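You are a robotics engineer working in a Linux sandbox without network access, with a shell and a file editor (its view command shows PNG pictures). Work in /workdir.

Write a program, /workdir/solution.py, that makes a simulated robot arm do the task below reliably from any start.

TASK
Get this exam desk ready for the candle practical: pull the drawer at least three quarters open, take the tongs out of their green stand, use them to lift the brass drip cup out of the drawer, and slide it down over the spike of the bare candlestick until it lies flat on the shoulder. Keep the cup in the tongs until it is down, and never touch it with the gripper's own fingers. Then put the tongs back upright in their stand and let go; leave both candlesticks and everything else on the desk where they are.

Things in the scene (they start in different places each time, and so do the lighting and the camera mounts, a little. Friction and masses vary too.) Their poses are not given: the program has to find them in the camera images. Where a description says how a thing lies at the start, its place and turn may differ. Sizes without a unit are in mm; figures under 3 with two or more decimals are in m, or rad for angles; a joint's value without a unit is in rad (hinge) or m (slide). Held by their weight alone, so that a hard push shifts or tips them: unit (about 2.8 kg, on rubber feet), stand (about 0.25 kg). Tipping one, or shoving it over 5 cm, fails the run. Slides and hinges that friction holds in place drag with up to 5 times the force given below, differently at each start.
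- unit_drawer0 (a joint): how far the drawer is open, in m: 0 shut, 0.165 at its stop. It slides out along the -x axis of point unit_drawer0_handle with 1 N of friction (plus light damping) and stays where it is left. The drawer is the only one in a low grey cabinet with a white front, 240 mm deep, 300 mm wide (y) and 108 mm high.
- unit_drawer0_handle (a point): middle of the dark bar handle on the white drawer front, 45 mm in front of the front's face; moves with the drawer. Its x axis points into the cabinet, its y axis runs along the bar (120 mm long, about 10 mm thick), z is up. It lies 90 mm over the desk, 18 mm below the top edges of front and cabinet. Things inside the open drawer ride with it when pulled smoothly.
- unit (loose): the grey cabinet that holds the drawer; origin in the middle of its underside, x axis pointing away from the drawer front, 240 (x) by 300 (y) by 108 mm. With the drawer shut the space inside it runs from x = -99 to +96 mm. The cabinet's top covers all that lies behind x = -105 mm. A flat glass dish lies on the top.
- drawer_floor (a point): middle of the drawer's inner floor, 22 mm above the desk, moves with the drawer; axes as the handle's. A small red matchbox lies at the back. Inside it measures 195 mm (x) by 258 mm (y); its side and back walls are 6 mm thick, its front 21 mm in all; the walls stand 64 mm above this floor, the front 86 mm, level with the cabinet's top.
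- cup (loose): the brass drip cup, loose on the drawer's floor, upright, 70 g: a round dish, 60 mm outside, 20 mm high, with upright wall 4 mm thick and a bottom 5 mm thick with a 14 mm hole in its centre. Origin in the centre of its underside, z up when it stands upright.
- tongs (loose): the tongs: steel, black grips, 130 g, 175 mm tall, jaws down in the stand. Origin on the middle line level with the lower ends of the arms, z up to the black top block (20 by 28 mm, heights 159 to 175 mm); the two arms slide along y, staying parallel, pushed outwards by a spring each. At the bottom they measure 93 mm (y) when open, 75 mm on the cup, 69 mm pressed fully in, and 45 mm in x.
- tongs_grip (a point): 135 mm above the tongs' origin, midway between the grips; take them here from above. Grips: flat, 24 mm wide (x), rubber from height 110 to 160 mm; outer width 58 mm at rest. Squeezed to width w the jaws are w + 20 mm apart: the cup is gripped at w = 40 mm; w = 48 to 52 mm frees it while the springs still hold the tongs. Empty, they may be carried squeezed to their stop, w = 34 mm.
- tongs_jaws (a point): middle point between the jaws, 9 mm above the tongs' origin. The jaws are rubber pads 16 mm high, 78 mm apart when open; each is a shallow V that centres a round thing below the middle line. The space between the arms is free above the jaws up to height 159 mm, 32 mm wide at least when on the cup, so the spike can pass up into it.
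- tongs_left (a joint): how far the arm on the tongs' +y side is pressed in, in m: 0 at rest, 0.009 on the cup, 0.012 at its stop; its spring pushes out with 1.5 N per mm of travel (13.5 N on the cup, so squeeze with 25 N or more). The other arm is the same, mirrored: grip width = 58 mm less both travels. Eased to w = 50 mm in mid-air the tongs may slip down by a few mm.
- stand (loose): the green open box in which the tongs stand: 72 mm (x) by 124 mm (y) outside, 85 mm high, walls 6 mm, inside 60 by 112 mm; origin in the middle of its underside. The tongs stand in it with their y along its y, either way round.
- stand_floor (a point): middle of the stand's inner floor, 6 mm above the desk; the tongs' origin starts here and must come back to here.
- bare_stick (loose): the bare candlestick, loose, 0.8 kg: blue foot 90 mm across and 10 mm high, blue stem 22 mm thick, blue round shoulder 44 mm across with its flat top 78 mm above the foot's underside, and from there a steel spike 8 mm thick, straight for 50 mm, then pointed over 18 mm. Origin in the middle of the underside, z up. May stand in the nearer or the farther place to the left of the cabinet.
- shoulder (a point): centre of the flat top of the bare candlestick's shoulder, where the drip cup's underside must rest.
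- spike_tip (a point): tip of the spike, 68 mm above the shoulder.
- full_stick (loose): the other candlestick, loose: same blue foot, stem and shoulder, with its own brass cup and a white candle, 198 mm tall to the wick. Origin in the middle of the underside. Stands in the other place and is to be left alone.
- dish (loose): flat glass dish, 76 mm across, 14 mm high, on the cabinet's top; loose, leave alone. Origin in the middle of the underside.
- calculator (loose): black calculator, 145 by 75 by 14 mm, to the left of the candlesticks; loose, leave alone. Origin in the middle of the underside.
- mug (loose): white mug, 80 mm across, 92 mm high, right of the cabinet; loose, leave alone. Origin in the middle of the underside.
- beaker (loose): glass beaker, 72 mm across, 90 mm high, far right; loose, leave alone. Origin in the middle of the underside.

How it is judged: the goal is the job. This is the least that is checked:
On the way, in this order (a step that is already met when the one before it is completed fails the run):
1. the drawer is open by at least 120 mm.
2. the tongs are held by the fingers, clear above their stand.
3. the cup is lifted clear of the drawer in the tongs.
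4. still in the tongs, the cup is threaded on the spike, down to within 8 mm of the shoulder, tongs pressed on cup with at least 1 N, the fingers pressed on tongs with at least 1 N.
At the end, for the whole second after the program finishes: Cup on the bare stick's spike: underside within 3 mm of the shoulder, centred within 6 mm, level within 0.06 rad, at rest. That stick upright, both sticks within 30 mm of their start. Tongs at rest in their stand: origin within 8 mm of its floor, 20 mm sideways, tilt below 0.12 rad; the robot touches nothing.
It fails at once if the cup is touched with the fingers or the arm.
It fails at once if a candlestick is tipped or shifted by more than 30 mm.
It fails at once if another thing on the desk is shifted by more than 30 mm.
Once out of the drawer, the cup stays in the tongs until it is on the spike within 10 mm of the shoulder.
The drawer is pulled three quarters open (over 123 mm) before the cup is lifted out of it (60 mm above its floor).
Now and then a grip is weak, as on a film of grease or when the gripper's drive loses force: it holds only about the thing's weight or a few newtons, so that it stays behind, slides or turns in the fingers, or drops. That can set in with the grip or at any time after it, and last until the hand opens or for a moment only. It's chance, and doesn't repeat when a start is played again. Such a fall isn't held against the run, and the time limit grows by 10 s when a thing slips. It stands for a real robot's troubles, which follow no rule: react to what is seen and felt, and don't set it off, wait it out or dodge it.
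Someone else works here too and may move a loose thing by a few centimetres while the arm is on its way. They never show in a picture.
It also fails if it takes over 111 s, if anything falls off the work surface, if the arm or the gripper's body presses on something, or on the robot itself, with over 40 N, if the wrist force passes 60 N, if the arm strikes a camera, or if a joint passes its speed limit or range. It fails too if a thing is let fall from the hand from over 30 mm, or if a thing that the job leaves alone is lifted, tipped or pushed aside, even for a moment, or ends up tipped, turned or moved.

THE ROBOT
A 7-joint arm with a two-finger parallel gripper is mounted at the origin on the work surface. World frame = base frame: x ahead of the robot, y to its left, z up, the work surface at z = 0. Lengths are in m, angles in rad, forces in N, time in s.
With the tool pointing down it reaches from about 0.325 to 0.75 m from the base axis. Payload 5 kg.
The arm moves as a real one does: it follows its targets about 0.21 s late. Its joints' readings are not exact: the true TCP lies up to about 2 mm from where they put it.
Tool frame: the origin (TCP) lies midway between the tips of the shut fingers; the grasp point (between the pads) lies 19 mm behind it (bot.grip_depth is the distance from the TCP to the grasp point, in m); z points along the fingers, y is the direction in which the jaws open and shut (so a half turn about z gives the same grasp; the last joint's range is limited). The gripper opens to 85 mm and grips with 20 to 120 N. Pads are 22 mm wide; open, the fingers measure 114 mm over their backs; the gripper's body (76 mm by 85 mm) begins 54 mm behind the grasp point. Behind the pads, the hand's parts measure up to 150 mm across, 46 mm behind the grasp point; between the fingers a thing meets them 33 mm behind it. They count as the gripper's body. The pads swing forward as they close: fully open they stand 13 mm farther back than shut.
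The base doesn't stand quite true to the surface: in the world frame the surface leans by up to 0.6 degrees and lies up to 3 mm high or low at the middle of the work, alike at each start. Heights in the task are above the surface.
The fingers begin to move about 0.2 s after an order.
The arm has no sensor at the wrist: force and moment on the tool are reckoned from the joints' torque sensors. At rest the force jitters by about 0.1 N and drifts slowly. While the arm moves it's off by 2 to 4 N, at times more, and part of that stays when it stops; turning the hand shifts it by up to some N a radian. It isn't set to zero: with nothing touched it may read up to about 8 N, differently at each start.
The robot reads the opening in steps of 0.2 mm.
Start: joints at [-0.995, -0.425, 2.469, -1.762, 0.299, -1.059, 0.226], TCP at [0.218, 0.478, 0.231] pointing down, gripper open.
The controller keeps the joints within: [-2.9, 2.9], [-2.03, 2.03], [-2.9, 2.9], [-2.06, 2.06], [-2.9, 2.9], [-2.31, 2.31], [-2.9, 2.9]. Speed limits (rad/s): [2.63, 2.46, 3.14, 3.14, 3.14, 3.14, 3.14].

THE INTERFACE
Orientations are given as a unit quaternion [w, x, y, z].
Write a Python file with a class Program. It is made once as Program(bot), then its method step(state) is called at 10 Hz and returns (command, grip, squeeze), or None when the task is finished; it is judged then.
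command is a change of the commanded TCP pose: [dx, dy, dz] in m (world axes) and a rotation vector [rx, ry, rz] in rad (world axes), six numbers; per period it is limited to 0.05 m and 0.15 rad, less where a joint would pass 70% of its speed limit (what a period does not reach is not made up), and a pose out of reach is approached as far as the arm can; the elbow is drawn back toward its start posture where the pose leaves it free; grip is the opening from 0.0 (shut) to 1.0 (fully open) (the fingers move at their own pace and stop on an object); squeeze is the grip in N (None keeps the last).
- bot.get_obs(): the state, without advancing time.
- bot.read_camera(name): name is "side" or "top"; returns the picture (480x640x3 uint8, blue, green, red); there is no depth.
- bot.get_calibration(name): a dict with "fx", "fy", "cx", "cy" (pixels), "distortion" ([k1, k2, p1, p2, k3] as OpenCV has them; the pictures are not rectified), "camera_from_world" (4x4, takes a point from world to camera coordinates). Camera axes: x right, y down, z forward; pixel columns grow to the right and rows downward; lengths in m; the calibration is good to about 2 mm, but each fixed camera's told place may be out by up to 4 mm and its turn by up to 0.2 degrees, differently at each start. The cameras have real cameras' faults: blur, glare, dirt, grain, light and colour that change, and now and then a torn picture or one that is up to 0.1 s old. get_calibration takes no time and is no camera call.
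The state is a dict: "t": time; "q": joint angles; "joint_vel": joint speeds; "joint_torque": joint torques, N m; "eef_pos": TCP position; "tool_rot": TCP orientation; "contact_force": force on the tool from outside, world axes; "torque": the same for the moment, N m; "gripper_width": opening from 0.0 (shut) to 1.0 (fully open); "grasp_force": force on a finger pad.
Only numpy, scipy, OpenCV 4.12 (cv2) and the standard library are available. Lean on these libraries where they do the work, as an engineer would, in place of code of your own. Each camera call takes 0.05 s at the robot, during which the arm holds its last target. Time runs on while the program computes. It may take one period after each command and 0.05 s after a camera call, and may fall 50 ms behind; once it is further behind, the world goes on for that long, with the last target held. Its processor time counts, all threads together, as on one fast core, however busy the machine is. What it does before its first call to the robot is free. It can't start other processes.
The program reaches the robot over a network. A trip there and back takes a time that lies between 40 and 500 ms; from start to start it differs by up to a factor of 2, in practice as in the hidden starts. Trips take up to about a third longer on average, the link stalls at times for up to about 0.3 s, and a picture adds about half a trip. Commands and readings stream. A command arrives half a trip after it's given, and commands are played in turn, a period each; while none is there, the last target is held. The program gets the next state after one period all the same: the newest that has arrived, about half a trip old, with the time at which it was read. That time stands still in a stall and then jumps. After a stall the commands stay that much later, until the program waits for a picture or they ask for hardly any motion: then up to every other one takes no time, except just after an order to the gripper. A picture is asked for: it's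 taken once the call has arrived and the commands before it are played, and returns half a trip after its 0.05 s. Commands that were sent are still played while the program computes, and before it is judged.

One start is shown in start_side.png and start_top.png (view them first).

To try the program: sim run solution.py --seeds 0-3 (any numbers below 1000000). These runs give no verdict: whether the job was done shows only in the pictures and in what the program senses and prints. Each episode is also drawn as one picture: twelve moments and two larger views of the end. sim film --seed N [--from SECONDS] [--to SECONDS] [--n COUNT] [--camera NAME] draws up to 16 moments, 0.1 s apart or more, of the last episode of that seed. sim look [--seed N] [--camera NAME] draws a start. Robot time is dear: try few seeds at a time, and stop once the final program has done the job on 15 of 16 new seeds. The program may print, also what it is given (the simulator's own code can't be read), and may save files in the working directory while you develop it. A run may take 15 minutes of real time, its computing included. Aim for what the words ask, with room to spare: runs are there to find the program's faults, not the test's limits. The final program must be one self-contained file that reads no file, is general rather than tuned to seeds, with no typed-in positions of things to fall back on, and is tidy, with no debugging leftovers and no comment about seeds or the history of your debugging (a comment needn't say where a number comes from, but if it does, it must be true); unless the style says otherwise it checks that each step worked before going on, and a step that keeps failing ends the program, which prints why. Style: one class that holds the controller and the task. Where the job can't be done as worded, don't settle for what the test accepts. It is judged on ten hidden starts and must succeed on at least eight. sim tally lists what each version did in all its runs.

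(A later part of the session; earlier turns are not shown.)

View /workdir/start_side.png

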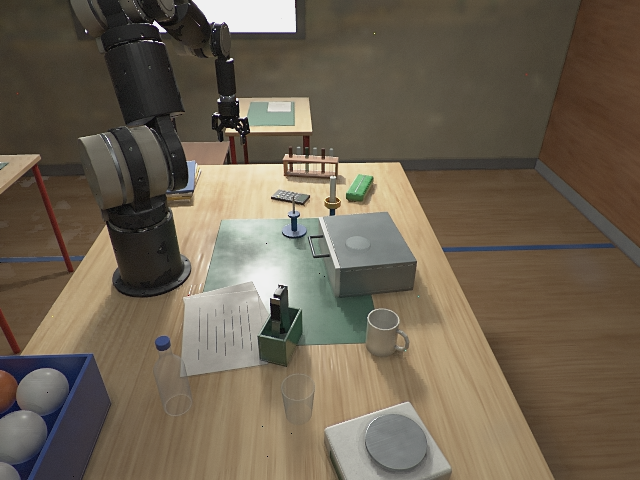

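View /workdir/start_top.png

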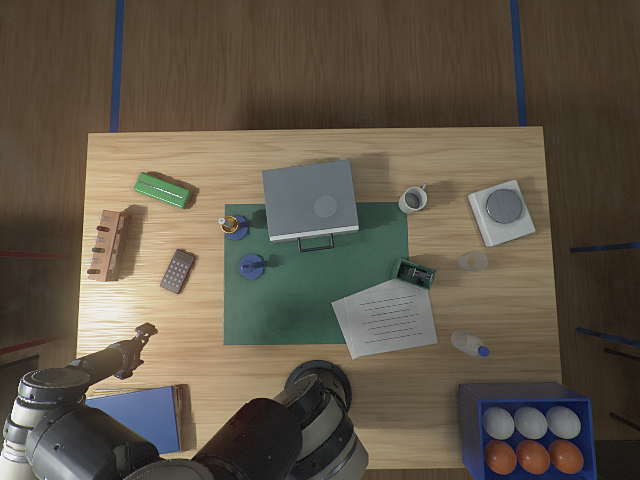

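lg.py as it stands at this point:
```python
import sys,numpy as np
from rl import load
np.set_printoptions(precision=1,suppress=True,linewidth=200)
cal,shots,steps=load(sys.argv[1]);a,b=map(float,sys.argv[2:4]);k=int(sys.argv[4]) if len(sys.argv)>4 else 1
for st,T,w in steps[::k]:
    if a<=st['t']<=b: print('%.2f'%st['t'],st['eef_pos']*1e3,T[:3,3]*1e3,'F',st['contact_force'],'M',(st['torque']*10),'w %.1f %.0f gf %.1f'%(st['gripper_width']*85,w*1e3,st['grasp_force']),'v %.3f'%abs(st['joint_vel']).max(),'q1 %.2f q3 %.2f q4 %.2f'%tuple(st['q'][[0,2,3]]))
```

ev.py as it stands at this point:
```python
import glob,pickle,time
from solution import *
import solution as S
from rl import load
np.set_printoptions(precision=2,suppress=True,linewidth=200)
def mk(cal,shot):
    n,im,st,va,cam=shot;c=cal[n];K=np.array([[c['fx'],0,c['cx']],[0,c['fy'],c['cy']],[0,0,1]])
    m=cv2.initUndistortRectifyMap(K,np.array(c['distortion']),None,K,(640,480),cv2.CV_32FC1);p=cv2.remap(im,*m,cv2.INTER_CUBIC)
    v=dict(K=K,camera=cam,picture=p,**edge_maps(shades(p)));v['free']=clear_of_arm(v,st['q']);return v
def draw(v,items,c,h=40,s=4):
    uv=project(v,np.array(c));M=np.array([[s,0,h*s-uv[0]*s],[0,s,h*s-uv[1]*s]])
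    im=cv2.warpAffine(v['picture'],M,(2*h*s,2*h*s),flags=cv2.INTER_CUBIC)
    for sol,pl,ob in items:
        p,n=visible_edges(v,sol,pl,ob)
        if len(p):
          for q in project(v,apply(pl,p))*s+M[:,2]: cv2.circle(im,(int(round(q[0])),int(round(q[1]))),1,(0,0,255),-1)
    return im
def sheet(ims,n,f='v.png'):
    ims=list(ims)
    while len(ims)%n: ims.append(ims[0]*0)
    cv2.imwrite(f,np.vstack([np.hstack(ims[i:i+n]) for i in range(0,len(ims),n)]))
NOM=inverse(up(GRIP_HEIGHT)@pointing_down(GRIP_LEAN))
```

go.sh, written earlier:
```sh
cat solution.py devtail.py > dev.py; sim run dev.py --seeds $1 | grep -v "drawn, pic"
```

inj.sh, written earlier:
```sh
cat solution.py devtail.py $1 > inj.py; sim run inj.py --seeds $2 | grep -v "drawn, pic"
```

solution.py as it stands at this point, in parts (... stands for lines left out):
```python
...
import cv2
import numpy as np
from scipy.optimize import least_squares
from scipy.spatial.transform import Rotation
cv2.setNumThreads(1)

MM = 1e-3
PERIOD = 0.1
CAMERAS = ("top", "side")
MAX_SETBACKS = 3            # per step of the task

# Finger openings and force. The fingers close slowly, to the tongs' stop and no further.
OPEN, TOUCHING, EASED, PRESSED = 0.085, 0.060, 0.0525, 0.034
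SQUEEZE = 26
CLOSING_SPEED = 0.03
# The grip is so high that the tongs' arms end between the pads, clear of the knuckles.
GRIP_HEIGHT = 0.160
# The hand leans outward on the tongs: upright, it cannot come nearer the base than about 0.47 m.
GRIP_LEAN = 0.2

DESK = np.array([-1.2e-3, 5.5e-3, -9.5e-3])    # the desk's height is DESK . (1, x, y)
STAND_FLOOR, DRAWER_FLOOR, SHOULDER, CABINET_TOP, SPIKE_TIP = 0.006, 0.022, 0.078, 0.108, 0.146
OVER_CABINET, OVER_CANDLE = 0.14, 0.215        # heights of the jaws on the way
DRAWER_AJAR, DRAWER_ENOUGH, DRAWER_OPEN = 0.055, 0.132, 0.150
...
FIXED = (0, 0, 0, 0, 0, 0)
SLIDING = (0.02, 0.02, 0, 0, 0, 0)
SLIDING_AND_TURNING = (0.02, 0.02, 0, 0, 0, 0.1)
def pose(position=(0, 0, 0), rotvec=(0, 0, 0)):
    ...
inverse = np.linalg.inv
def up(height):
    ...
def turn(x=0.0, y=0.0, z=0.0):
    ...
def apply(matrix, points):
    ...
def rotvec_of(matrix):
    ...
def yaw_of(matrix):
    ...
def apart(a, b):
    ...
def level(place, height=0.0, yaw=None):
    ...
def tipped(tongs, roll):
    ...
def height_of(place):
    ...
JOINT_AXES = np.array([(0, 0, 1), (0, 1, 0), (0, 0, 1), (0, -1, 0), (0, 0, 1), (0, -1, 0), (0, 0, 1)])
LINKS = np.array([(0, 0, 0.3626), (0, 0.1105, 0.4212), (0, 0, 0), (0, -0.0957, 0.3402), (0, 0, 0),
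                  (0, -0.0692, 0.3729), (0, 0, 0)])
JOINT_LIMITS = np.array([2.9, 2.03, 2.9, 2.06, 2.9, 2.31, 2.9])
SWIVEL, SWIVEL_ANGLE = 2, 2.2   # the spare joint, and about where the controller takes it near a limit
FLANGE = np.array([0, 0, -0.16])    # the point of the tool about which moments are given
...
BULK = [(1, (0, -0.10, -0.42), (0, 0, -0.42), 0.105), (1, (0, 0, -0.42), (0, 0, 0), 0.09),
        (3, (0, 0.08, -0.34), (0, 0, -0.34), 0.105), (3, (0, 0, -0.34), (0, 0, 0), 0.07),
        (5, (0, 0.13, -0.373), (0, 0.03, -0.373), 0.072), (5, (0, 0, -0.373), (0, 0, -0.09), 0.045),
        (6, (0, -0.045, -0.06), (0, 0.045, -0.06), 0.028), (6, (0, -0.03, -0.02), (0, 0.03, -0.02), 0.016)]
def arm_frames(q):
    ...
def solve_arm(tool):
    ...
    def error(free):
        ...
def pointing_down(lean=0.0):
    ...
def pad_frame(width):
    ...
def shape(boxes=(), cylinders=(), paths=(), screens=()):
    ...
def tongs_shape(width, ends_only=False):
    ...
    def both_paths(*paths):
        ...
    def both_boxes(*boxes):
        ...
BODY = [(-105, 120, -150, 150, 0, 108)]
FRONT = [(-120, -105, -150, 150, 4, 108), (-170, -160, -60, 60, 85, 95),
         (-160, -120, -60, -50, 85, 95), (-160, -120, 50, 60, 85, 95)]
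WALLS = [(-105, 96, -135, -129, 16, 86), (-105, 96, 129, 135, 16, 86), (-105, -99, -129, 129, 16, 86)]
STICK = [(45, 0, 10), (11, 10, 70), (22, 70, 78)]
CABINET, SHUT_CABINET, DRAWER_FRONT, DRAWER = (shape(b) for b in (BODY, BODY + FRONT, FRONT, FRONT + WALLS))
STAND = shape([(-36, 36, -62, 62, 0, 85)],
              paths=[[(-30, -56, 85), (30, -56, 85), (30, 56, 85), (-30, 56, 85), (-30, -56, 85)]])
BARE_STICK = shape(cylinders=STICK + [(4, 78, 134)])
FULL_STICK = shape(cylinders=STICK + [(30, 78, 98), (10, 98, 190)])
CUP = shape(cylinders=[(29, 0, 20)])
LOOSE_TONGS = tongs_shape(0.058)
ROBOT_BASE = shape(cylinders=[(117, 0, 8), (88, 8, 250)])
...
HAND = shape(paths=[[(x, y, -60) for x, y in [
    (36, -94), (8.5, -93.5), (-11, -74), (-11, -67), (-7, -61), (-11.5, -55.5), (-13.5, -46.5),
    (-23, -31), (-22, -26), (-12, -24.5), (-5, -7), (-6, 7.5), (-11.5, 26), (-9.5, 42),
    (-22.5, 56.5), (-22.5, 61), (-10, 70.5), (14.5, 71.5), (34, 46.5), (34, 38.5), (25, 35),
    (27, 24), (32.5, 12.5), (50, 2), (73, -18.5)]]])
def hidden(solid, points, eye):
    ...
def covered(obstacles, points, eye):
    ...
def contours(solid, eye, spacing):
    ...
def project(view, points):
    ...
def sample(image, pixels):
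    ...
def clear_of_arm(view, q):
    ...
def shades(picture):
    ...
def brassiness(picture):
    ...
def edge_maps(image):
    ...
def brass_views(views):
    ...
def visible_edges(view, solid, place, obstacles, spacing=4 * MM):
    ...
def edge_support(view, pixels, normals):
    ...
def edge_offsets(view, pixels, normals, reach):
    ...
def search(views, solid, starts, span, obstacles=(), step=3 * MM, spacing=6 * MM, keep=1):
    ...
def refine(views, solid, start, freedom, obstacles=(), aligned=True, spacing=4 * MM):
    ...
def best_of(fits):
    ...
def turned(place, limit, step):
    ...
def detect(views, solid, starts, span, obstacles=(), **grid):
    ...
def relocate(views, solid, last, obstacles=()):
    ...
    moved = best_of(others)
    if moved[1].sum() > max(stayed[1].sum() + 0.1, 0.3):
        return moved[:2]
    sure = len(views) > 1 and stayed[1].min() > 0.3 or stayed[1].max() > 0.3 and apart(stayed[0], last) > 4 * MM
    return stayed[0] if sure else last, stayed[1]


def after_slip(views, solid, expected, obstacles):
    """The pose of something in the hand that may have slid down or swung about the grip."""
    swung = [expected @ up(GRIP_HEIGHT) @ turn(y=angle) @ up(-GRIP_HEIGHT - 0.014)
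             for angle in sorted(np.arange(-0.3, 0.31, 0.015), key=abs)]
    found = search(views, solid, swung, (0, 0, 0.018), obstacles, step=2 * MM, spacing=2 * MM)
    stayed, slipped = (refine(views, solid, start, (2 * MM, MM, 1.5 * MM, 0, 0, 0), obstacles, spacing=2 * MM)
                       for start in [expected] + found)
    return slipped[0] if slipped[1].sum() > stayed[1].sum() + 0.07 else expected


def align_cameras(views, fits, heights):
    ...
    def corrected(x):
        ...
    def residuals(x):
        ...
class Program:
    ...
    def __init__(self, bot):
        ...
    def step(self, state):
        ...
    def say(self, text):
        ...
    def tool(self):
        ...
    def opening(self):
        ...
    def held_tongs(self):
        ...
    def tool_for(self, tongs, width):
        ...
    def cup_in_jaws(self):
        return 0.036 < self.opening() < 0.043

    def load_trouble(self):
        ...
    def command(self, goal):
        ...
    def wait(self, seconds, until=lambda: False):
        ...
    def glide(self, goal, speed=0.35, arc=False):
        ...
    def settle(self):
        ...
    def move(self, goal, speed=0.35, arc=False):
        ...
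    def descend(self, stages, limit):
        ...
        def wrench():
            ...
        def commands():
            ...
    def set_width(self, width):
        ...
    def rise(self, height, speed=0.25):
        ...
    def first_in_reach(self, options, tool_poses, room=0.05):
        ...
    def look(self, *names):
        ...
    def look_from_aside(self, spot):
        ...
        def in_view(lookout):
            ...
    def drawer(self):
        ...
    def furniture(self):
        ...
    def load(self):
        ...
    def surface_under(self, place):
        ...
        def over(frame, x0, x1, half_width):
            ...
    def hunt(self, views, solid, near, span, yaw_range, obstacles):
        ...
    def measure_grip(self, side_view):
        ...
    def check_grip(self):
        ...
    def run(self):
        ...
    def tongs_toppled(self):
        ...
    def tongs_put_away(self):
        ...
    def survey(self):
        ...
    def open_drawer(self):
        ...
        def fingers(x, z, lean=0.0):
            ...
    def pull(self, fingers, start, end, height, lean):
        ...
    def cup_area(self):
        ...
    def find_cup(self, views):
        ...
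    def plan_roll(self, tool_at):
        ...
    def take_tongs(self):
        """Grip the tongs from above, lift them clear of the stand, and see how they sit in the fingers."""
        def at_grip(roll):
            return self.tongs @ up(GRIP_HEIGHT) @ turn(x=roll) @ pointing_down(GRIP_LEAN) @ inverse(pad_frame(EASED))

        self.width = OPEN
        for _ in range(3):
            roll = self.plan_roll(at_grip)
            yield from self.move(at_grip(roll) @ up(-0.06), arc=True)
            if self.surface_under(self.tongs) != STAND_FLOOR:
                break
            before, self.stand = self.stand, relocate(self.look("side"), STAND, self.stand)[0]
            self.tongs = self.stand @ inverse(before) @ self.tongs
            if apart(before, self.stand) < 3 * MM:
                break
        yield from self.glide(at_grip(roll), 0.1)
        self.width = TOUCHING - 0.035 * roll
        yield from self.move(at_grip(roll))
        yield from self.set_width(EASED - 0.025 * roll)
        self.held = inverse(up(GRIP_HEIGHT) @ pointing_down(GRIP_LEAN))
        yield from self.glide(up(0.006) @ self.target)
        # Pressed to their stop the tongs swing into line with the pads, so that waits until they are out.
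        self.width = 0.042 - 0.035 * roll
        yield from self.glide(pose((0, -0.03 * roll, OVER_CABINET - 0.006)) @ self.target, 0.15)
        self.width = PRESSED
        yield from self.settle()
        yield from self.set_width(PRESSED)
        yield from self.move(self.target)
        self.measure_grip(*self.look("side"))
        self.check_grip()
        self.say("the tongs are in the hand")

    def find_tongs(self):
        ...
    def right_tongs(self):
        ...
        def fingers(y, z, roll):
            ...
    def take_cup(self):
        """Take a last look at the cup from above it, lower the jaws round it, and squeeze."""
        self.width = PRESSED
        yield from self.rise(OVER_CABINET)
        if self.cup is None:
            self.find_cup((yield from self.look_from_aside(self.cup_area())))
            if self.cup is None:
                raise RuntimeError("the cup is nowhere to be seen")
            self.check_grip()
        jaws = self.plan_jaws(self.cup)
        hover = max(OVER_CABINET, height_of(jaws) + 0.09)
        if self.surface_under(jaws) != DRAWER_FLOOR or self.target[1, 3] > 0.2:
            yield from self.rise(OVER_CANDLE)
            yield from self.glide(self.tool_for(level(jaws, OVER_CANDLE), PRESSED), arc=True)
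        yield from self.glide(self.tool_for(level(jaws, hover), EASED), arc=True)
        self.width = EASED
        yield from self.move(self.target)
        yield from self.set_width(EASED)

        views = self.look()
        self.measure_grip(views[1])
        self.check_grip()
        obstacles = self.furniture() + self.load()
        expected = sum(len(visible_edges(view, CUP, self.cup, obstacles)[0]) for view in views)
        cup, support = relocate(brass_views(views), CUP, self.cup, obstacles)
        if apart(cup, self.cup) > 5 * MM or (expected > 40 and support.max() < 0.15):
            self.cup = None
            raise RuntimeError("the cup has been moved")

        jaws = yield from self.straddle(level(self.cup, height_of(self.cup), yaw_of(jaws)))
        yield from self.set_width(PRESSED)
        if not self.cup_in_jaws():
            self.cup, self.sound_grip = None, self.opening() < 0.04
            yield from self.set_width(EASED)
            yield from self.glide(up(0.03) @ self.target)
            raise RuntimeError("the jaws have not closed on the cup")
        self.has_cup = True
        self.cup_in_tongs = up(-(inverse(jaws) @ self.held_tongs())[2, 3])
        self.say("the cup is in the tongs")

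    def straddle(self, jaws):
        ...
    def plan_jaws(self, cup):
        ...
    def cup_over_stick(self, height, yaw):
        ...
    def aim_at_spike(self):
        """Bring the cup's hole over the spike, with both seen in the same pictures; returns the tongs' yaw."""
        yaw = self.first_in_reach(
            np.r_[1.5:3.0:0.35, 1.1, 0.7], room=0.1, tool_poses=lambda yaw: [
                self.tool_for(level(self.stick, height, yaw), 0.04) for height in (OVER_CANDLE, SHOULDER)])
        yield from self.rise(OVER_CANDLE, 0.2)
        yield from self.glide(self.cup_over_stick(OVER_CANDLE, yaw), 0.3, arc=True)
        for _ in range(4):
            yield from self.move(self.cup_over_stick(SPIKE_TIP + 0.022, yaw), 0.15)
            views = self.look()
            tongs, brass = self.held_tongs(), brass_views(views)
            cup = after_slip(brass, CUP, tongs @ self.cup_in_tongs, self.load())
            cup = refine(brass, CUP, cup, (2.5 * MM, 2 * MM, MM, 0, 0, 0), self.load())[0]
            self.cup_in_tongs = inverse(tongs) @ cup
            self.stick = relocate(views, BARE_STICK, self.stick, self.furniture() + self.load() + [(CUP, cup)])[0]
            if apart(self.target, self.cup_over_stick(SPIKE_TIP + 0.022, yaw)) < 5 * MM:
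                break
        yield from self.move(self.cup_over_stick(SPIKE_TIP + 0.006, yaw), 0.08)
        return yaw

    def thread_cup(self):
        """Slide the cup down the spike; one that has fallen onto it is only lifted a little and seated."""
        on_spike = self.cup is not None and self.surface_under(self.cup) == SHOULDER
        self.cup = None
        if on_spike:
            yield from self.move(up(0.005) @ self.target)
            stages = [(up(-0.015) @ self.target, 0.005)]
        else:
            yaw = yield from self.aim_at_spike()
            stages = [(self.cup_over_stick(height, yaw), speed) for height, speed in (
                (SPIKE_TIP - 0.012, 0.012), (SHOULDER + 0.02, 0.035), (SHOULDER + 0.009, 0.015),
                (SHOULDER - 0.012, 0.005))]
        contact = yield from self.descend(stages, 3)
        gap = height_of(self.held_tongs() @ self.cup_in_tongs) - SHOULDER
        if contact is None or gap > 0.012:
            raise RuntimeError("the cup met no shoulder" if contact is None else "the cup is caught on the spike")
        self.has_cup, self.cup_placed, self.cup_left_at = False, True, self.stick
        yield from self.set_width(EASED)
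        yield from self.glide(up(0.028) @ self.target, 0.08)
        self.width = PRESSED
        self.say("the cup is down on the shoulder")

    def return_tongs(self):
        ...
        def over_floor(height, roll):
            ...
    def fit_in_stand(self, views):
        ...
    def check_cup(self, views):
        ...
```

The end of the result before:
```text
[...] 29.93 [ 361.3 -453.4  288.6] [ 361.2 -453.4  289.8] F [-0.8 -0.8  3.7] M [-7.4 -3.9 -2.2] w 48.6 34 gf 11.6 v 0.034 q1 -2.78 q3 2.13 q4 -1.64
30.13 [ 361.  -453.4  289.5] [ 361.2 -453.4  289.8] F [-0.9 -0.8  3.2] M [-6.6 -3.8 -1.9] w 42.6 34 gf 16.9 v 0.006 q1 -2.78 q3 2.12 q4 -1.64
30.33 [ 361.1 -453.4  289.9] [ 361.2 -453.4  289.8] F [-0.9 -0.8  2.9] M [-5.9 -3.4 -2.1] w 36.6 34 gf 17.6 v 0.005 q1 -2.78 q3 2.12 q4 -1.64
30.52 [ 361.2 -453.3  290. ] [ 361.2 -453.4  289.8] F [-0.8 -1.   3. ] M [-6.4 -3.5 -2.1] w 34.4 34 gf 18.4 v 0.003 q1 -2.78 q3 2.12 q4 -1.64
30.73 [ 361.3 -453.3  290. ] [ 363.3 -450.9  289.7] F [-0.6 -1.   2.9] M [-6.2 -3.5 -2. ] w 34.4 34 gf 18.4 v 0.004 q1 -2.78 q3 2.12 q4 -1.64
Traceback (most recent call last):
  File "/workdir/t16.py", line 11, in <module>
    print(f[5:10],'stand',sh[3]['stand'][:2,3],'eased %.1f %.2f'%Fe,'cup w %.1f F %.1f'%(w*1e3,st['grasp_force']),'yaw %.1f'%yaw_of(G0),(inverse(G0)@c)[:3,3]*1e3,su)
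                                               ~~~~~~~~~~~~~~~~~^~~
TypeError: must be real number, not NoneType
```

```bash
cd /workdir && cp solution.py v4.py && python3 - <<'E'
s=open('solution.py').read()
def r(a,b):
    global s
    assert s.count(a)==1,a
    s=s.replace(a,b)
r('''def after_slip(views, solid, expected, obstacles):
    """The pose of something in the hand that may have slid down or swung about the grip."""
''','''def after_slip(views, solid, expected, obstacles, margin=0.08, backing=lambda place: 0.0):
    """The pose of something in the hand that may have slid down or swung about the grip.

    A slip is believed if its support, with the backing from other evidence, is better by a margin.
    """
''')
r('''    return slipped[0] if slipped[1].sum() > stayed[1].sum() + 0.07 else expected
''','''    gain = slipped[1].sum() + backing(slipped[0]) - stayed[1].sum() - backing(stayed[0])
    return slipped[0] if gain > margin else expected
''')
r('''        yaw = self.first_in_reach(
            np.r_[1.5''','''        def tongs_support(cup):
            return refine(views, tongs_shape(self.opening()), cup @ inverse(self.cup_in_tongs),
                          (MM, MM, MM, 0, 0, 0), [(CUP, cup)], spacing=3 * MM)[1].sum()

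        yaw = self.first_in_reach(
            np.r_[1.5''')
r("tongs @ self.cup_in_tongs, self.load())\n","tongs @ self.cup_in_tongs, self.load(), 0.18, tongs_support)\n")
r("(SHOULDER - 0.012, 0.005))]","(SHOULDER - 0.04, 0.005))]")
r('''        self.held = inverse(up(GRIP_HEIGHT) @ pointing_down(GRIP_LEAN))
        yield from self.glide(up(0.006) @ self.target)
        # Pressed to their stop the tongs swing into line with the pads, so that waits until they are out.
''','''        # Pressed to their stop the tongs swing into line with the pads and sink, so that waits until they are out.
        self.held = inverse(up(GRIP_HEIGHT - 0.025 * roll) @ pointing_down(GRIP_LEAN))
        yield from self.glide(up(0.006) @ self.target)
''')
r('''        yield from self.set_width(PRESSED)
        yield from self.move(self.target)
''','''        yield from self.set_width(PRESSED)
        if self.state["grasp_force"] > SPRING_FORCE:
            yield from self.set_width(STRAIGHTENING)
            yield from self.wait(0.3)
            self.width = PRESSED
        yield from self.move(self.target)
''')
r('''# Finger openings and force. The fingers close slowly, to the tongs' stop and no further.
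OPEN, TOUCHING, EASED, PRESSED = 0.085, 0.060, 0.0525, 0.034
SQUEEZE = 26
''','''# Finger openings and forces. The fingers close slowly, and past the tongs' stop only to straighten them.
OPEN, TOUCHING, EASED, PRESSED, STRAIGHTENING = 0.085, 0.060, 0.0525, 0.034, 0.032
SQUEEZE = 26
SPRING_FORCE = 17.5         # pressed tongs that push back harder than this are canted between the pads
''')
open('solution.py','w').write(s)
E
sh go.sh 103; python3 lg.py 16460 29.5 33 1
```

```text
seed 103: stopped at 31.49 s: the arm or the gripper's body pressed on something with over 40 N (gripper body on tongs_left_c0) (31.49 s, 1.07 s of it while the program computed)
  peaks (forces smoothed over 0.04 s; joint_speed as a share of its limit): {'wrist_N': 12.8, 'joint_speed': 0.35}
  printed:
    runs/16460.pkl
          .  9.1 reloc SHUT_CABINET [-0.2   0.45] [0.69 0.47]
          . 20.8 reloc CABINET [0.66 0.49] [0.57 0.42]
     20.8 s: the drawer is 149 mm open
          . 20.8 cup [-29.08 -59.96  22.  ]
          . 20.8 roll -0.18 [ 0.36 -0.46]
          . 25.6 reloc STAND [0. 0.] [0.55]
1 run
29.57 [ 362.1 -455.9  223.5] [ 361.2 -453.6  284. ] F [-0.7  0.1  2.7] M [-4.  -3.1 -1.3] w 48.6 48 gf 11.6 v 0.328 q1 -2.83 q3 2.21 q4 -1.73
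29.67 [ 362.2 -455.4  237.1] [ 361.2 -453.5  288.4] F [ 0.8 -1.2  3.1] M [-7.1 -6.1  0.1] w 48.6 48 gf 11.6 v 0.326 q1 -2.82 q3 2.19 q4 -1.71
29.76 [ 362.3 -454.9  249.1] [ 361.2 -453.4  289.8] F [-0.8 -1.2  3.7] M [-7.8 -4.1 -2.2] w 48.6 48 gf 11.6 v 0.310 q1 -2.81 q3 2.17 q4 -1.70
29.87 [ 362.3 -454.3  262. ] [ 361.2 -453.4  289.8] F [-0.5 -1.3  4. ] M [-8.4 -4.6 -2. ] w 48.6 45 gf 11.6 v 0.276 q1 -2.80 q3 2.16 q4 -1.68
29.97 [ 362.1 -453.9  272. ] [ 361.2 -453.4  289.8] F [-1.  -1.1  3.1] M [-6.3 -3.1 -2.5] w 48.6 42 gf 11.6 v 0.230 q1 -2.79 q3 2.15 q4 -1.66
30.06 [ 361.9 -453.7  279.1] [ 361.2 -453.4  289.8] F [-0.7 -0.9  3.5] M [-6.8 -4.  -1.7] w 48.6 39 gf 11.6 v 0.177 q1 -2.79 q3 2.14 q4 -1.65
30.17 [ 361.6 -453.5  285. ] [ 361.2 -453.4  289.8] F [-0.1 -1.2  2.9] M [-6.5 -4.2 -1.4] w 48.6 36 gf 11.6 v 0.107 q1 -2.79 q3 2.13 q4 -1.64
30.27 [ 361.4 -453.4  287.9] [ 361.2 -453.4  289.8] F [-0.1 -1.   2.3] M [-4.9 -4.  -0.8] w 48.6 34 gf 11.6 v 0.052 q1 -2.78 q3 2.13 q4 -1.64
30.36 [ 361.2 -453.4  288.9] [ 361.2 -453.4  289.8] F [-0.2 -1.1  2. ] M [-4.6 -3.5 -1.4] w 46.0 34 gf 13.7 v 0.023 q1 -2.78 q3 2.12 q4 -1.64
30.46 [ 361.  -453.4  289.4] [ 361.2 -453.4  289.8] F [-0.3 -0.9  1.6] M [-3.9 -3.2 -1.4] w 43.2 34 gf 16.4 v 0.010 q1 -2.78 q3 2.12 q4 -1.64
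30.56 [ 361.  -453.4  289.6] [ 361.2 -453.4  289.8] F [ 0.1 -1.2  1.8] M [-4.8 -3.8 -1.2] w 40.2 34 gf 18.8 v 0.004 q1 -2.78 q3 2.12 q4 -1.64
30.66 [ 361.1 -453.3  289.8] [ 361.2 -453.4  289.8] F [-0.3 -0.2  1.2] M [-2.2 -3.3 -1.3] w 37.6 34 gf 20.7 v 0.006 q1 -2.78 q3 2.12 q4 -1.64
30.76 [ 361.2 -453.4  289.9] [ 361.2 -453.4  289.8] F [ 0.1 -0.9  2.2] M [-4.  -3.6 -0.8] w 34.8 32 gf 25.1 v 0.004 q1 -2.78 q3 2.12 q4 -1.64
30.86 [ 361.2 -453.3  290. ] [ 361.2 -453.4  289.8] F [ 0.1 -1.1  1.8] M [-4.6 -3.9 -0.7] w 34.4 32 gf 18.4 v 0.002 q1 -2.78 q3 2.12 q4 -1.64
30.97 [ 361.2 -453.3  290. ] [ 361.2 -453.4  289.8] F [ 0.1 -1.1  1.5] M [-4.4 -3.9 -0.7] w 34.4 32 gf 18.4 v 0.001 q1 -2.78 q3 2.12 q4 -1.64
31.07 [ 361.3 -453.3  290. ] [ 361.2 -453.4  289.8] F [ 0.2 -1.1  1.8] M [-4.4 -4.1 -0.6] w 34.4 32 gf 18.4 v 0.004 q1 -2.78 q3 2.12 q4 -1.64
31.16 [ 361.3 -453.3  290. ] [ 361.2 -453.4  289.8] F [ 0.2 -1.   1.8] M [-4.4 -4.1 -0.5] w 34.4 32 gf 18.4 v 0.004 q1 -2.78 q3 2.12 q4 -1.64
31.26 [ 361.2 -453.3  290. ] [ 361.2 -453.4  289.8] F [-0.1 -0.7  0.8] M [-3.2 -3.8 -0.5] w 33.2 32 gf 26.5 v 0.021 q1 -2.78 q3 2.12 q4 -1.64
31.37 [ 361.2 -453.3  290.1] [ 361.2 -453.4  289.8] F [-1.5 -4.5 -5.8] M [-8.1 -5.6  1.3] w 32.4 32 gf 84.5 v 0.113 q1 -2.78 q3 2.12 q4 -1.64
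```

```bash
cd /workdir && sed -n '/def take_tongs/,/def find_tongs/p' v2.py; python3 - <<'E'
from ev import *
for f in sorted(glob.glob('runs/*')):
    cal,shots,steps=load(f)
    F=[(s[0]['grasp_force'],s[0]['gripper_width']*85,s[0]['t']) for s in steps if 30<s[0]['gripper_width']*85<37.5]
    print(f,shots[-1][3]['stand'][:2,3],np.array(max(F)) if F else None)
E
```

```text
    def take_tongs(self):
        def at_grip(roll):
            return (self.tongs @ up(GRIP_HEIGHT - 0.02 * roll) @ turn(x=roll) @ pointing_down(GRIP_LEAN)
                    @ inverse(pad_frame(EASED)))

        if self.tongs is None:
            yield from self.find_tongs()
        self.width = OPEN
        for _ in range(3):
            roll = self.plan_roll(at_grip)
            yield from self.move(at_grip(roll) @ up(-0.06), arc=True)
            if self.surface_under(self.tongs) != STAND_FLOOR:
                break
            before, self.stand = self.stand, relocate(self.look("side"), STAND, self.stand)[0]
            self.tongs = self.stand @ inverse(before) @ self.tongs
            if apart(before, self.stand) < 3 * MM:
                break
        yield from self.glide(at_grip(roll), 0.1)
        self.width = TOUCHING - 0.035 * roll
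        yield from self.move(at_grip(roll))
        yield from self.set_width(EASED)
        self.held = inverse(up(GRIP_HEIGHT) @ pointing_down(GRIP_LEAN))
        self.sound_grip, self.cant, self.cant_limit = True, 0.0, -roll
        tongs = tipped(self.tongs, roll)
        if roll:    # tip the tongs into line with the pads while they still bear on the floor
            yield from self.glide(self.tool_for(tongs, EASED), 0.03)
        yield from self.glide(self.tool_for(tongs @ up(0.006), EASED))
        self.width = PRESSED
        yield from self.glide(self.tool_for(tongs @ up(0.02), PRESSED), 0.04)
        yield from self.move(self.tool_for(tongs @ up(OVER_CABINET), PRESSED), 0.18)
        self.sound_grip = self.check_grip(*self.look("side"))
        if not self.sound_grip:
            raise RuntimeError("the tongs have slipped in the fingers")
        self.say("the tongs are in the hand")

    def find_tongs(self):
runs/10580.pkl [ 0.44 -0.28] [15.94 36.23 25.07]
runs/12604.pkl [ 0.34 -0.38] [18.08 36.63 34.59]
runs/14482.pkl [ 0.44 -0.38] [15.9  36.23 50.65]
runs/15031.pkl [ 0.44 -0.39] [18.19 35.63 68.73]
runs/16460.pkl [ 0.36 -0.46] [84.54 32.45 31.37]
runs/16548.pkl [ 0.43 -0.29] [15.88 36.23 49.91]
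runs/19407.pkl [ 0.43 -0.17] [15.92 36.23 27.79]
runs/21402.pkl [ 0.39 -0.23] [ 0.   36.23 23.75]
runs/22720.pkl [ 0.38 -0.31] [15.92 36.23 22.56]
runs/28635.pkl [ 0.39 -0.21] [17.43 34.24 34.96]
runs/33482.pkl [ 0.41 -0.22] [16.02 36.23 49.9 ]
runs/40677.pkl [ 0.42 -0.42] [17.96 36.43 26.23]
runs/41273.pkl [ 0.42 -0.37] [16.39 36.43 26.51]
runs/417.pkl [ 0.48 -0.35] [17.89 34.44 27.73]
runs/41783.pkl [ 0.37 -0.41] [17.17 34.44 54.79]
runs/49652.pkl [ 0.42 -0.41] [17.67 34.44 28.72]
runs/52934.pkl [ 0.46 -0.34] [15.91 36.23 25.16]
runs/5456.pkl [ 0.42 -0.19] [15.9  36.23 26.42]
runs/7813.pkl [ 0.39 -0.27] [15.96 36.23 25.72]
```

```bash
cd /workdir && python3 - <<'E'
s=open('solution.py').read()
def r(a,b):
    global s
    assert s.count(a)==1,a
    s=s.replace(a,b)
a=s[s.index("    def take_tongs(self):"):s.index("        self.measure_grip(*self.look(\"side\"))")]
r(a,'''    def take_tongs(self):
        """Grip the tongs from above, lift them clear of the stand, and see how they sit in the fingers."""
        def at_grip(roll, tip=0.0):
            pads = tipped(self.tongs, tip) @ up(GRIP_HEIGHT) @ turn(x=roll - tip) @ pointing_down(GRIP_LEAN)
            return pads @ inverse(pad_frame(EASED))

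        self.width = OPEN
        for _ in range(3):
            roll = self.plan_roll(at_grip)
            yield from self.move(at_grip(roll) @ up(-0.06), arc=True)
            if self.surface_under(self.tongs) != STAND_FLOOR:
                break
            before, self.stand = self.stand, relocate(self.look("side"), STAND, self.stand)[0]
            self.tongs = self.stand @ inverse(before) @ self.tongs
            if apart(before, self.stand) < 3 * MM:
                break
        yield from self.glide(at_grip(roll), 0.1)
        # Tongs gripped askew would stay so: one finger first tips them into line with the pads.
        yield from self.glide(at_grip(roll, tip=roll), 0.05)
        self.width = TOUCHING
        yield from self.move(self.target)
        yield from self.set_width(EASED)
        self.held = inverse(up(GRIP_HEIGHT) @ pointing_down(GRIP_LEAN))
        yield from self.glide(up(0.006) @ self.target)
        self.width = PRESSED
        yield from self.move(up(OVER_CABINET - 0.006) @ self.target, 0.15)
''')
r('''# Finger openings and forces. The fingers close slowly, and past the tongs' stop only to straighten them.
OPEN, TOUCHING, EASED, PRESSED, STRAIGHTENING = 0.085, 0.060, 0.0525, 0.034, 0.032
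SQUEEZE = 26
SPRING_FORCE = 17.5         # pressed tongs that push back harder than this are canted between the pads
''','''# Finger openings and force. The fingers close slowly and keep off the tongs' hard stop.
OPEN, TOUCHING, EASED, PRESSED = 0.085, 0.060, 0.0525, 0.0355
SQUEEZE = 26
''')
r("return 0.036 < self.opening() < 0.043","return 0.037 < self.opening() < 0.043")
open('solution.py','w').write(s)
E
sh go.sh 103; python3 lg.py 16460 26 31 2
```

```text
seed 103: ran (77.08 s, 1.61 s of it while the program computed)
  peaks (forces smoothed over 0.04 s; joint_speed as a share of its limit): {'wrist_N': 21.91, 'joint_speed': 0.35}
  printed:
    runs/16460.pkl
          .  8.9 reloc SHUT_CABINET [-0.27  0.42] [0.69 0.47]
          . 20.7 reloc CABINET [0.72 0.54] [0.57 0.43]
     20.7 s: the drawer is 149 mm open
          . 20.7 cup [-28.98 -59.98  22.  ]
          . 20.7 roll -0.18 [ 0.36 -0.46]
          . 25.5 reloc STAND [0. 0.] [0.55]
          . 31.7 grip [  2.04   0.   160.63] pitch -0.005 None w 35.8 F 17.28
     31.7 s: the tongs are in the hand
          . 34.7 grip [  3.06  -0.   159.78] pitch -0.000 None w 52.6 F 4.77
          . 34.7 reloc CUP [0. 0.] [0.   0.38]
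          . 40.6 descend (array([0.24, 1.88, 4.96]), 0.6) h 25.8
     43.0 s: the cup is in the tongs
          . 50.0 reloc BARE_STICK [0.02 0.05] [0.43 0.38]
          . 51.2 cup in tongs [ 0.74  0.63 -1.31] yaw 2.55 [0.58 0.41]
          . 57.8 descend (array([-0.03, -0.25,  7.74]), 0.5) h 79.3
     59.0 s: the cup is down on the shoulder
          . 59.9 roll -0.12 [ 0.36 -0.46]
          . 67.1 grip [  2.3   -0.45 157.86] pitch 0.003 None w 35.8 F 16.63
          . 67.1 reloc STAND [0. 0.] [0.  0.6]
          . 72.5 descend (array([ 0.08, -0.21,  7.11]), 1.9) h 13.3
          . 75.6 in stand [2.1 0.8 6. ] [-0. -0.  0.]
     75.6 s: done: the cup is on the shoulder and the tongs are back in their stand
1 run
26.01 [ 369.2 -444.6  205.6] [ 363.7 -453.8  169.8] F [-0.1 -0.2  5.5] M [-7.4 -5.2 -0.4] w 85.0 85 gf 0.0 v 0.097 q1 -2.88 q3 2.42 q4 -1.79
26.20 [ 368.1 -446.6  196.1] [ 361.9 -457.4  155.4] F [ 0.2 -0.6  6.1] M [-9.1 -6.2 -0.3] w 85.0 85 gf 0.0 v 0.229 q1 -2.88 q3 2.41 q4 -1.79
26.41 [ 364.9 -451.1  179. ] [ 361.2 -458.8  149.8] F [-0.3 -0.9  5.9] M [-9.4 -5.3 -1.3] w 85.0 85 gf 0.0 v 0.381 q1 -2.89 q3 2.39 q4 -1.80
26.60 [ 361.5 -455.1  162.8] [ 360.2 -456.2  150.3] F [ 0.1 -1.5  5.1] M [-9.6 -5.5 -1.2] w 85.0 85 gf 0.0 v 0.403 q1 -2.89 q3 2.36 q4 -1.80
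26.80 [ 358.6 -458.3  151.5] [ 357.9 -449.5  151.5] F [-1.  -1.3  3.9] M [-7.6 -3.2 -2.3] w 85.0 85 gf 0.0 v 0.201 q1 -2.89 q3 2.33 q4 -1.79
27.00 [ 360.1 -458.5  150.2] [ 354.9 -441.1  153. ] F [-0.4 -0.8  4.5] M [-6.9 -3.8 -1.5] w 85.0 85 gf 0.0 v 0.046 q1 -2.89 q3 2.32 q4 -1.79
27.21 [ 359.4 -453.3  152. ] [ 352.5 -434.3  154.2] F [-0.1 -0.7  4. ] M [-5.6 -4.1 -0.4] w 85.0 85 gf 0.0 v 0.114 q1 -2.88 q3 2.31 q4 -1.81
27.40 [ 357.2 -445.5  152.6] [ 351.6 -431.7  154.7] F [ 0.8 -1.8  3.7] M [-7.5 -5.5 -0.1] w 85.0 85 gf 0.1 v 0.134 q1 -2.85 q3 2.30 q4 -1.83
27.60 [ 354.6 -437.9  153.9] [ 351.6 -431.7  154.7] F [-0.3 -1.1  3.4] M [-6.  -3.2 -1.3] w 85.0 60 gf 0.2 v 0.109 q1 -2.83 q3 2.29 q4 -1.86
27.80 [ 352.9 -433.   154.9] [ 351.6 -431.7  154.7] F [ 0.2 -1.9  4.6] M [-8.9 -4.4 -1.3] w 85.0 60 gf 0.3 v 0.046 q1 -2.81 q3 2.28 q4 -1.88
28.00 [ 351.9 -432.2  155. ] [ 351.6 -431.7  154.7] F [ 0.5 -2.3  5.3] M [-9.4 -4.9 -0.7] w 76.2 60 gf 0.5 v 0.008 q1 -2.81 q3 2.28 q4 -1.88
28.20 [ 351.4 -431.9  154.8] [ 351.6 -431.7  154.7] F [ 0.3 -1.9  4.5] M [-8.4 -4.9 -0.9] w 59.9 54 gf 0.2 v 0.003 q1 -2.81 q3 2.28 q4 -1.88
28.40 [ 351.6 -431.8  154.8] [ 351.6 -431.7  154.7] F [ 0.4 -1.9  4.5] M [-8.4 -5.  -0.8] w 59.9 52 gf 0.2 v 0.002 q1 -2.81 q3 2.28 q4 -1.88
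28.60 [ 351.7 -431.7  154.8] [ 351.6 -431.7  154.7] F [ 0.4 -1.7  5.6] M [-7.9 -4.4 -0.9] w 57.1 52 gf 1.2 v 0.001 q1 -2.81 q3 2.28 q4 -1.88
28.80 [ 351.7 -431.7  155. ] [ 351.6 -431.7  156.2] F [-0.  -0.7  9. ] M [-5.6 -2.5 -1.2] w 52.6 52 gf 4.9 v 0.001 q1 -2.81 q3 2.28 q4 -1.88
29.00 [ 351.7 -431.7  155. ] [ 351.6 -431.7  160.7] F [ 0.1 -0.7  8.6] M [-5.4 -2.5 -1.2] w 52.6 52 gf 4.9 v 0.001 q1 -2.81 q3 2.28 q4 -1.88
29.20 [ 351.8 -431.8  155.2] [ 351.6 -431.7  166.5] F [ 0.5 -1.3  5. ] M [-7.  -4.8 -0.8] w 52.6 46 gf 4.8 v 0.013 q1 -2.81 q3 2.28 q4 -1.88
29.40 [ 351.1 -431.6  158.5] [ 351.6 -431.7  182.9] F [-0.3 -0.8  3.2] M [-6.1 -4.2 -1.2] w 52.6 40 gf 4.7 v 0.043 q1 -2.80 q3 2.27 q4 -1.88
29.61 [ 351.6 -431.5  163. ] [ 351.6 -431.7  207. ] F [-0.5 -0.2  2.4] M [-4.3 -3.5 -1. ] w 49.6 36 gf 6.9 v 0.084 q1 -2.80 q3 2.27 q4 -1.87
29.80 [ 351.1 -431.9  173.4] [ 351.6 -431.7  234.7] F [-0.4 -0.7  3.3] M [-6.8 -4.8 -1.1] w 43.8 36 gf 11.3 v 0.186 q1 -2.79 q3 2.25 q4 -1.87
30.00 [ 351.9 -431.7  193.5] [ 351.6 -431.7  261.2] F [-0.6 -0.5  3. ] M [-5.9 -3.9 -1.5] w 37.8 36 gf 15.8 v 0.283 q1 -2.77 q3 2.21 q4 -1.85
30.20 [ 352.5 -431.6  219.2] [ 351.6 -431.7  281.9] F [ 0.3 -0.8  1.6] M [-4.4 -4.3 -0.4] w 35.8 36 gf 17.3 v 0.337 q1 -2.75 q3 2.17 q4 -1.82
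30.40 [ 352.6 -431.5  246.3] [ 351.6 -431.7  293.2] F [ 0.  -1.2  2.4] M [-5.3 -4.3 -0.8] w 35.8 36 gf 17.3 v 0.335 q1 -2.72 q3 2.13 q4 -1.79
30.60 [ 352.7 -431.4  270.3] [ 351.6 -431.7  294.7] F [ 0.7 -0.9  3.1] M [-6.1 -6.   0.4] w 35.8 36 gf 17.3 v 0.270 q1 -2.70 q3 2.09 q4 -1.75
30.80 [ 352.2 -431.5  286.5] [ 351.6 -431.7  294.7] F [ 0.1 -0.6  2.8] M [-4.8 -4.5 -0.3] w 35.8 36 gf 17.3 v 0.157 q1 -2.69 q3 2.07 q4 -1.72
31.00 [ 351.7 -431.7  293.3] [ 351.6 -431.7  294.7] F [ 0.5 -0.4  2.5] M [-4.8 -5.   0.1] w 35.8 36 gf 17.3 v 0.041 q1 -2.69 q3 2.07 q4 -1.71
```

```bash
cd /workdir && cat > injE.py <<'E'

_Dev = Program
class Program(_Dev):
    def run(s):
        yield from s.survey()
        s.width = OPEN
        yield from s.rise(.3)
        yield from s.move(pose((0.42, -0.28, 0.29)) @ pointing_down(GRIP_LEAN), .45, arc=True)
        yield from s.take_tongs()
        yield from s.move(s.tool_for(level(pose((.52, -.25, 0)), .2, 1.5), PRESSED))
        s.look()
        yield from s.move(s.tool_for(level(pose((.52, -.25, 0)), .2, 0), PRESSED))
        s.look()
E
sh inj.sh injE.py 103; cat > t17.py <<'E'
from ev import *
import sys
cal,shots,steps=load(sys.argv[1]);ims=[]
for sh in (shots[-3],shots[-1]):
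    v=mk(cal,sh);st=sh[2];w=st['gripper_width']*OPEN;G=arm_frames(st['q'])[-1]@pad_frame(w)@NOM;T=tongs_shape(w)
    c=search([v],T,[G@up(.16)@turn(x=a)@up(-.16) for a in np.arange(-.08,.081,.01)],(.004,.003,.008),step=MM,spacing=2*MM)[0]
    c,su,_=refine([v],T,c,(MM,MM,2*MM,.01,.01,.03),spacing=2*MM);o=inverse(G)@c;print(o[:3,3]*1e3,rotvec_of(o)*1e3,su,st['grasp_force'])
    ims+=[draw(v,[],G[:3,3]+(0,0,.1),60,5),draw(v,[(T,G,())],G[:3,3]+(0,0,.1),60,5),draw(v,[(T,c,())],G[:3,3]+(0,0,.1),60,5)]
sheet(ims,3)
E
python3 t17.py 16460
```

View /workdir/v.png

```text
seed 103: ran (23.75 s, 0.48 s of it while the program computed)
  peaks (forces smoothed over 0.04 s; joint_speed as a share of its limit): {'wrist_N': 4.74, 'joint_speed': 0.39}
  printed:
    runs/16460.pkl
          .  8.0 roll -0.18 [ 0.36 -0.46]
          . 10.3 reloc STAND [0. 0.] [0.57]
          . 16.5 grip [  1.93   0.   160.83] pitch -0.005 None w 35.8 F 17.30
     16.5 s: the tongs are in the hand
1 run
[ 3.92  8.47 -5.66] [ 52.18   3.14 -20.27] [0.56] 17.299062053498346
[-2.28 11.39 -2.23] [ 60.51  -9.66 -20.54] [0.47] 17.299564494460355
```

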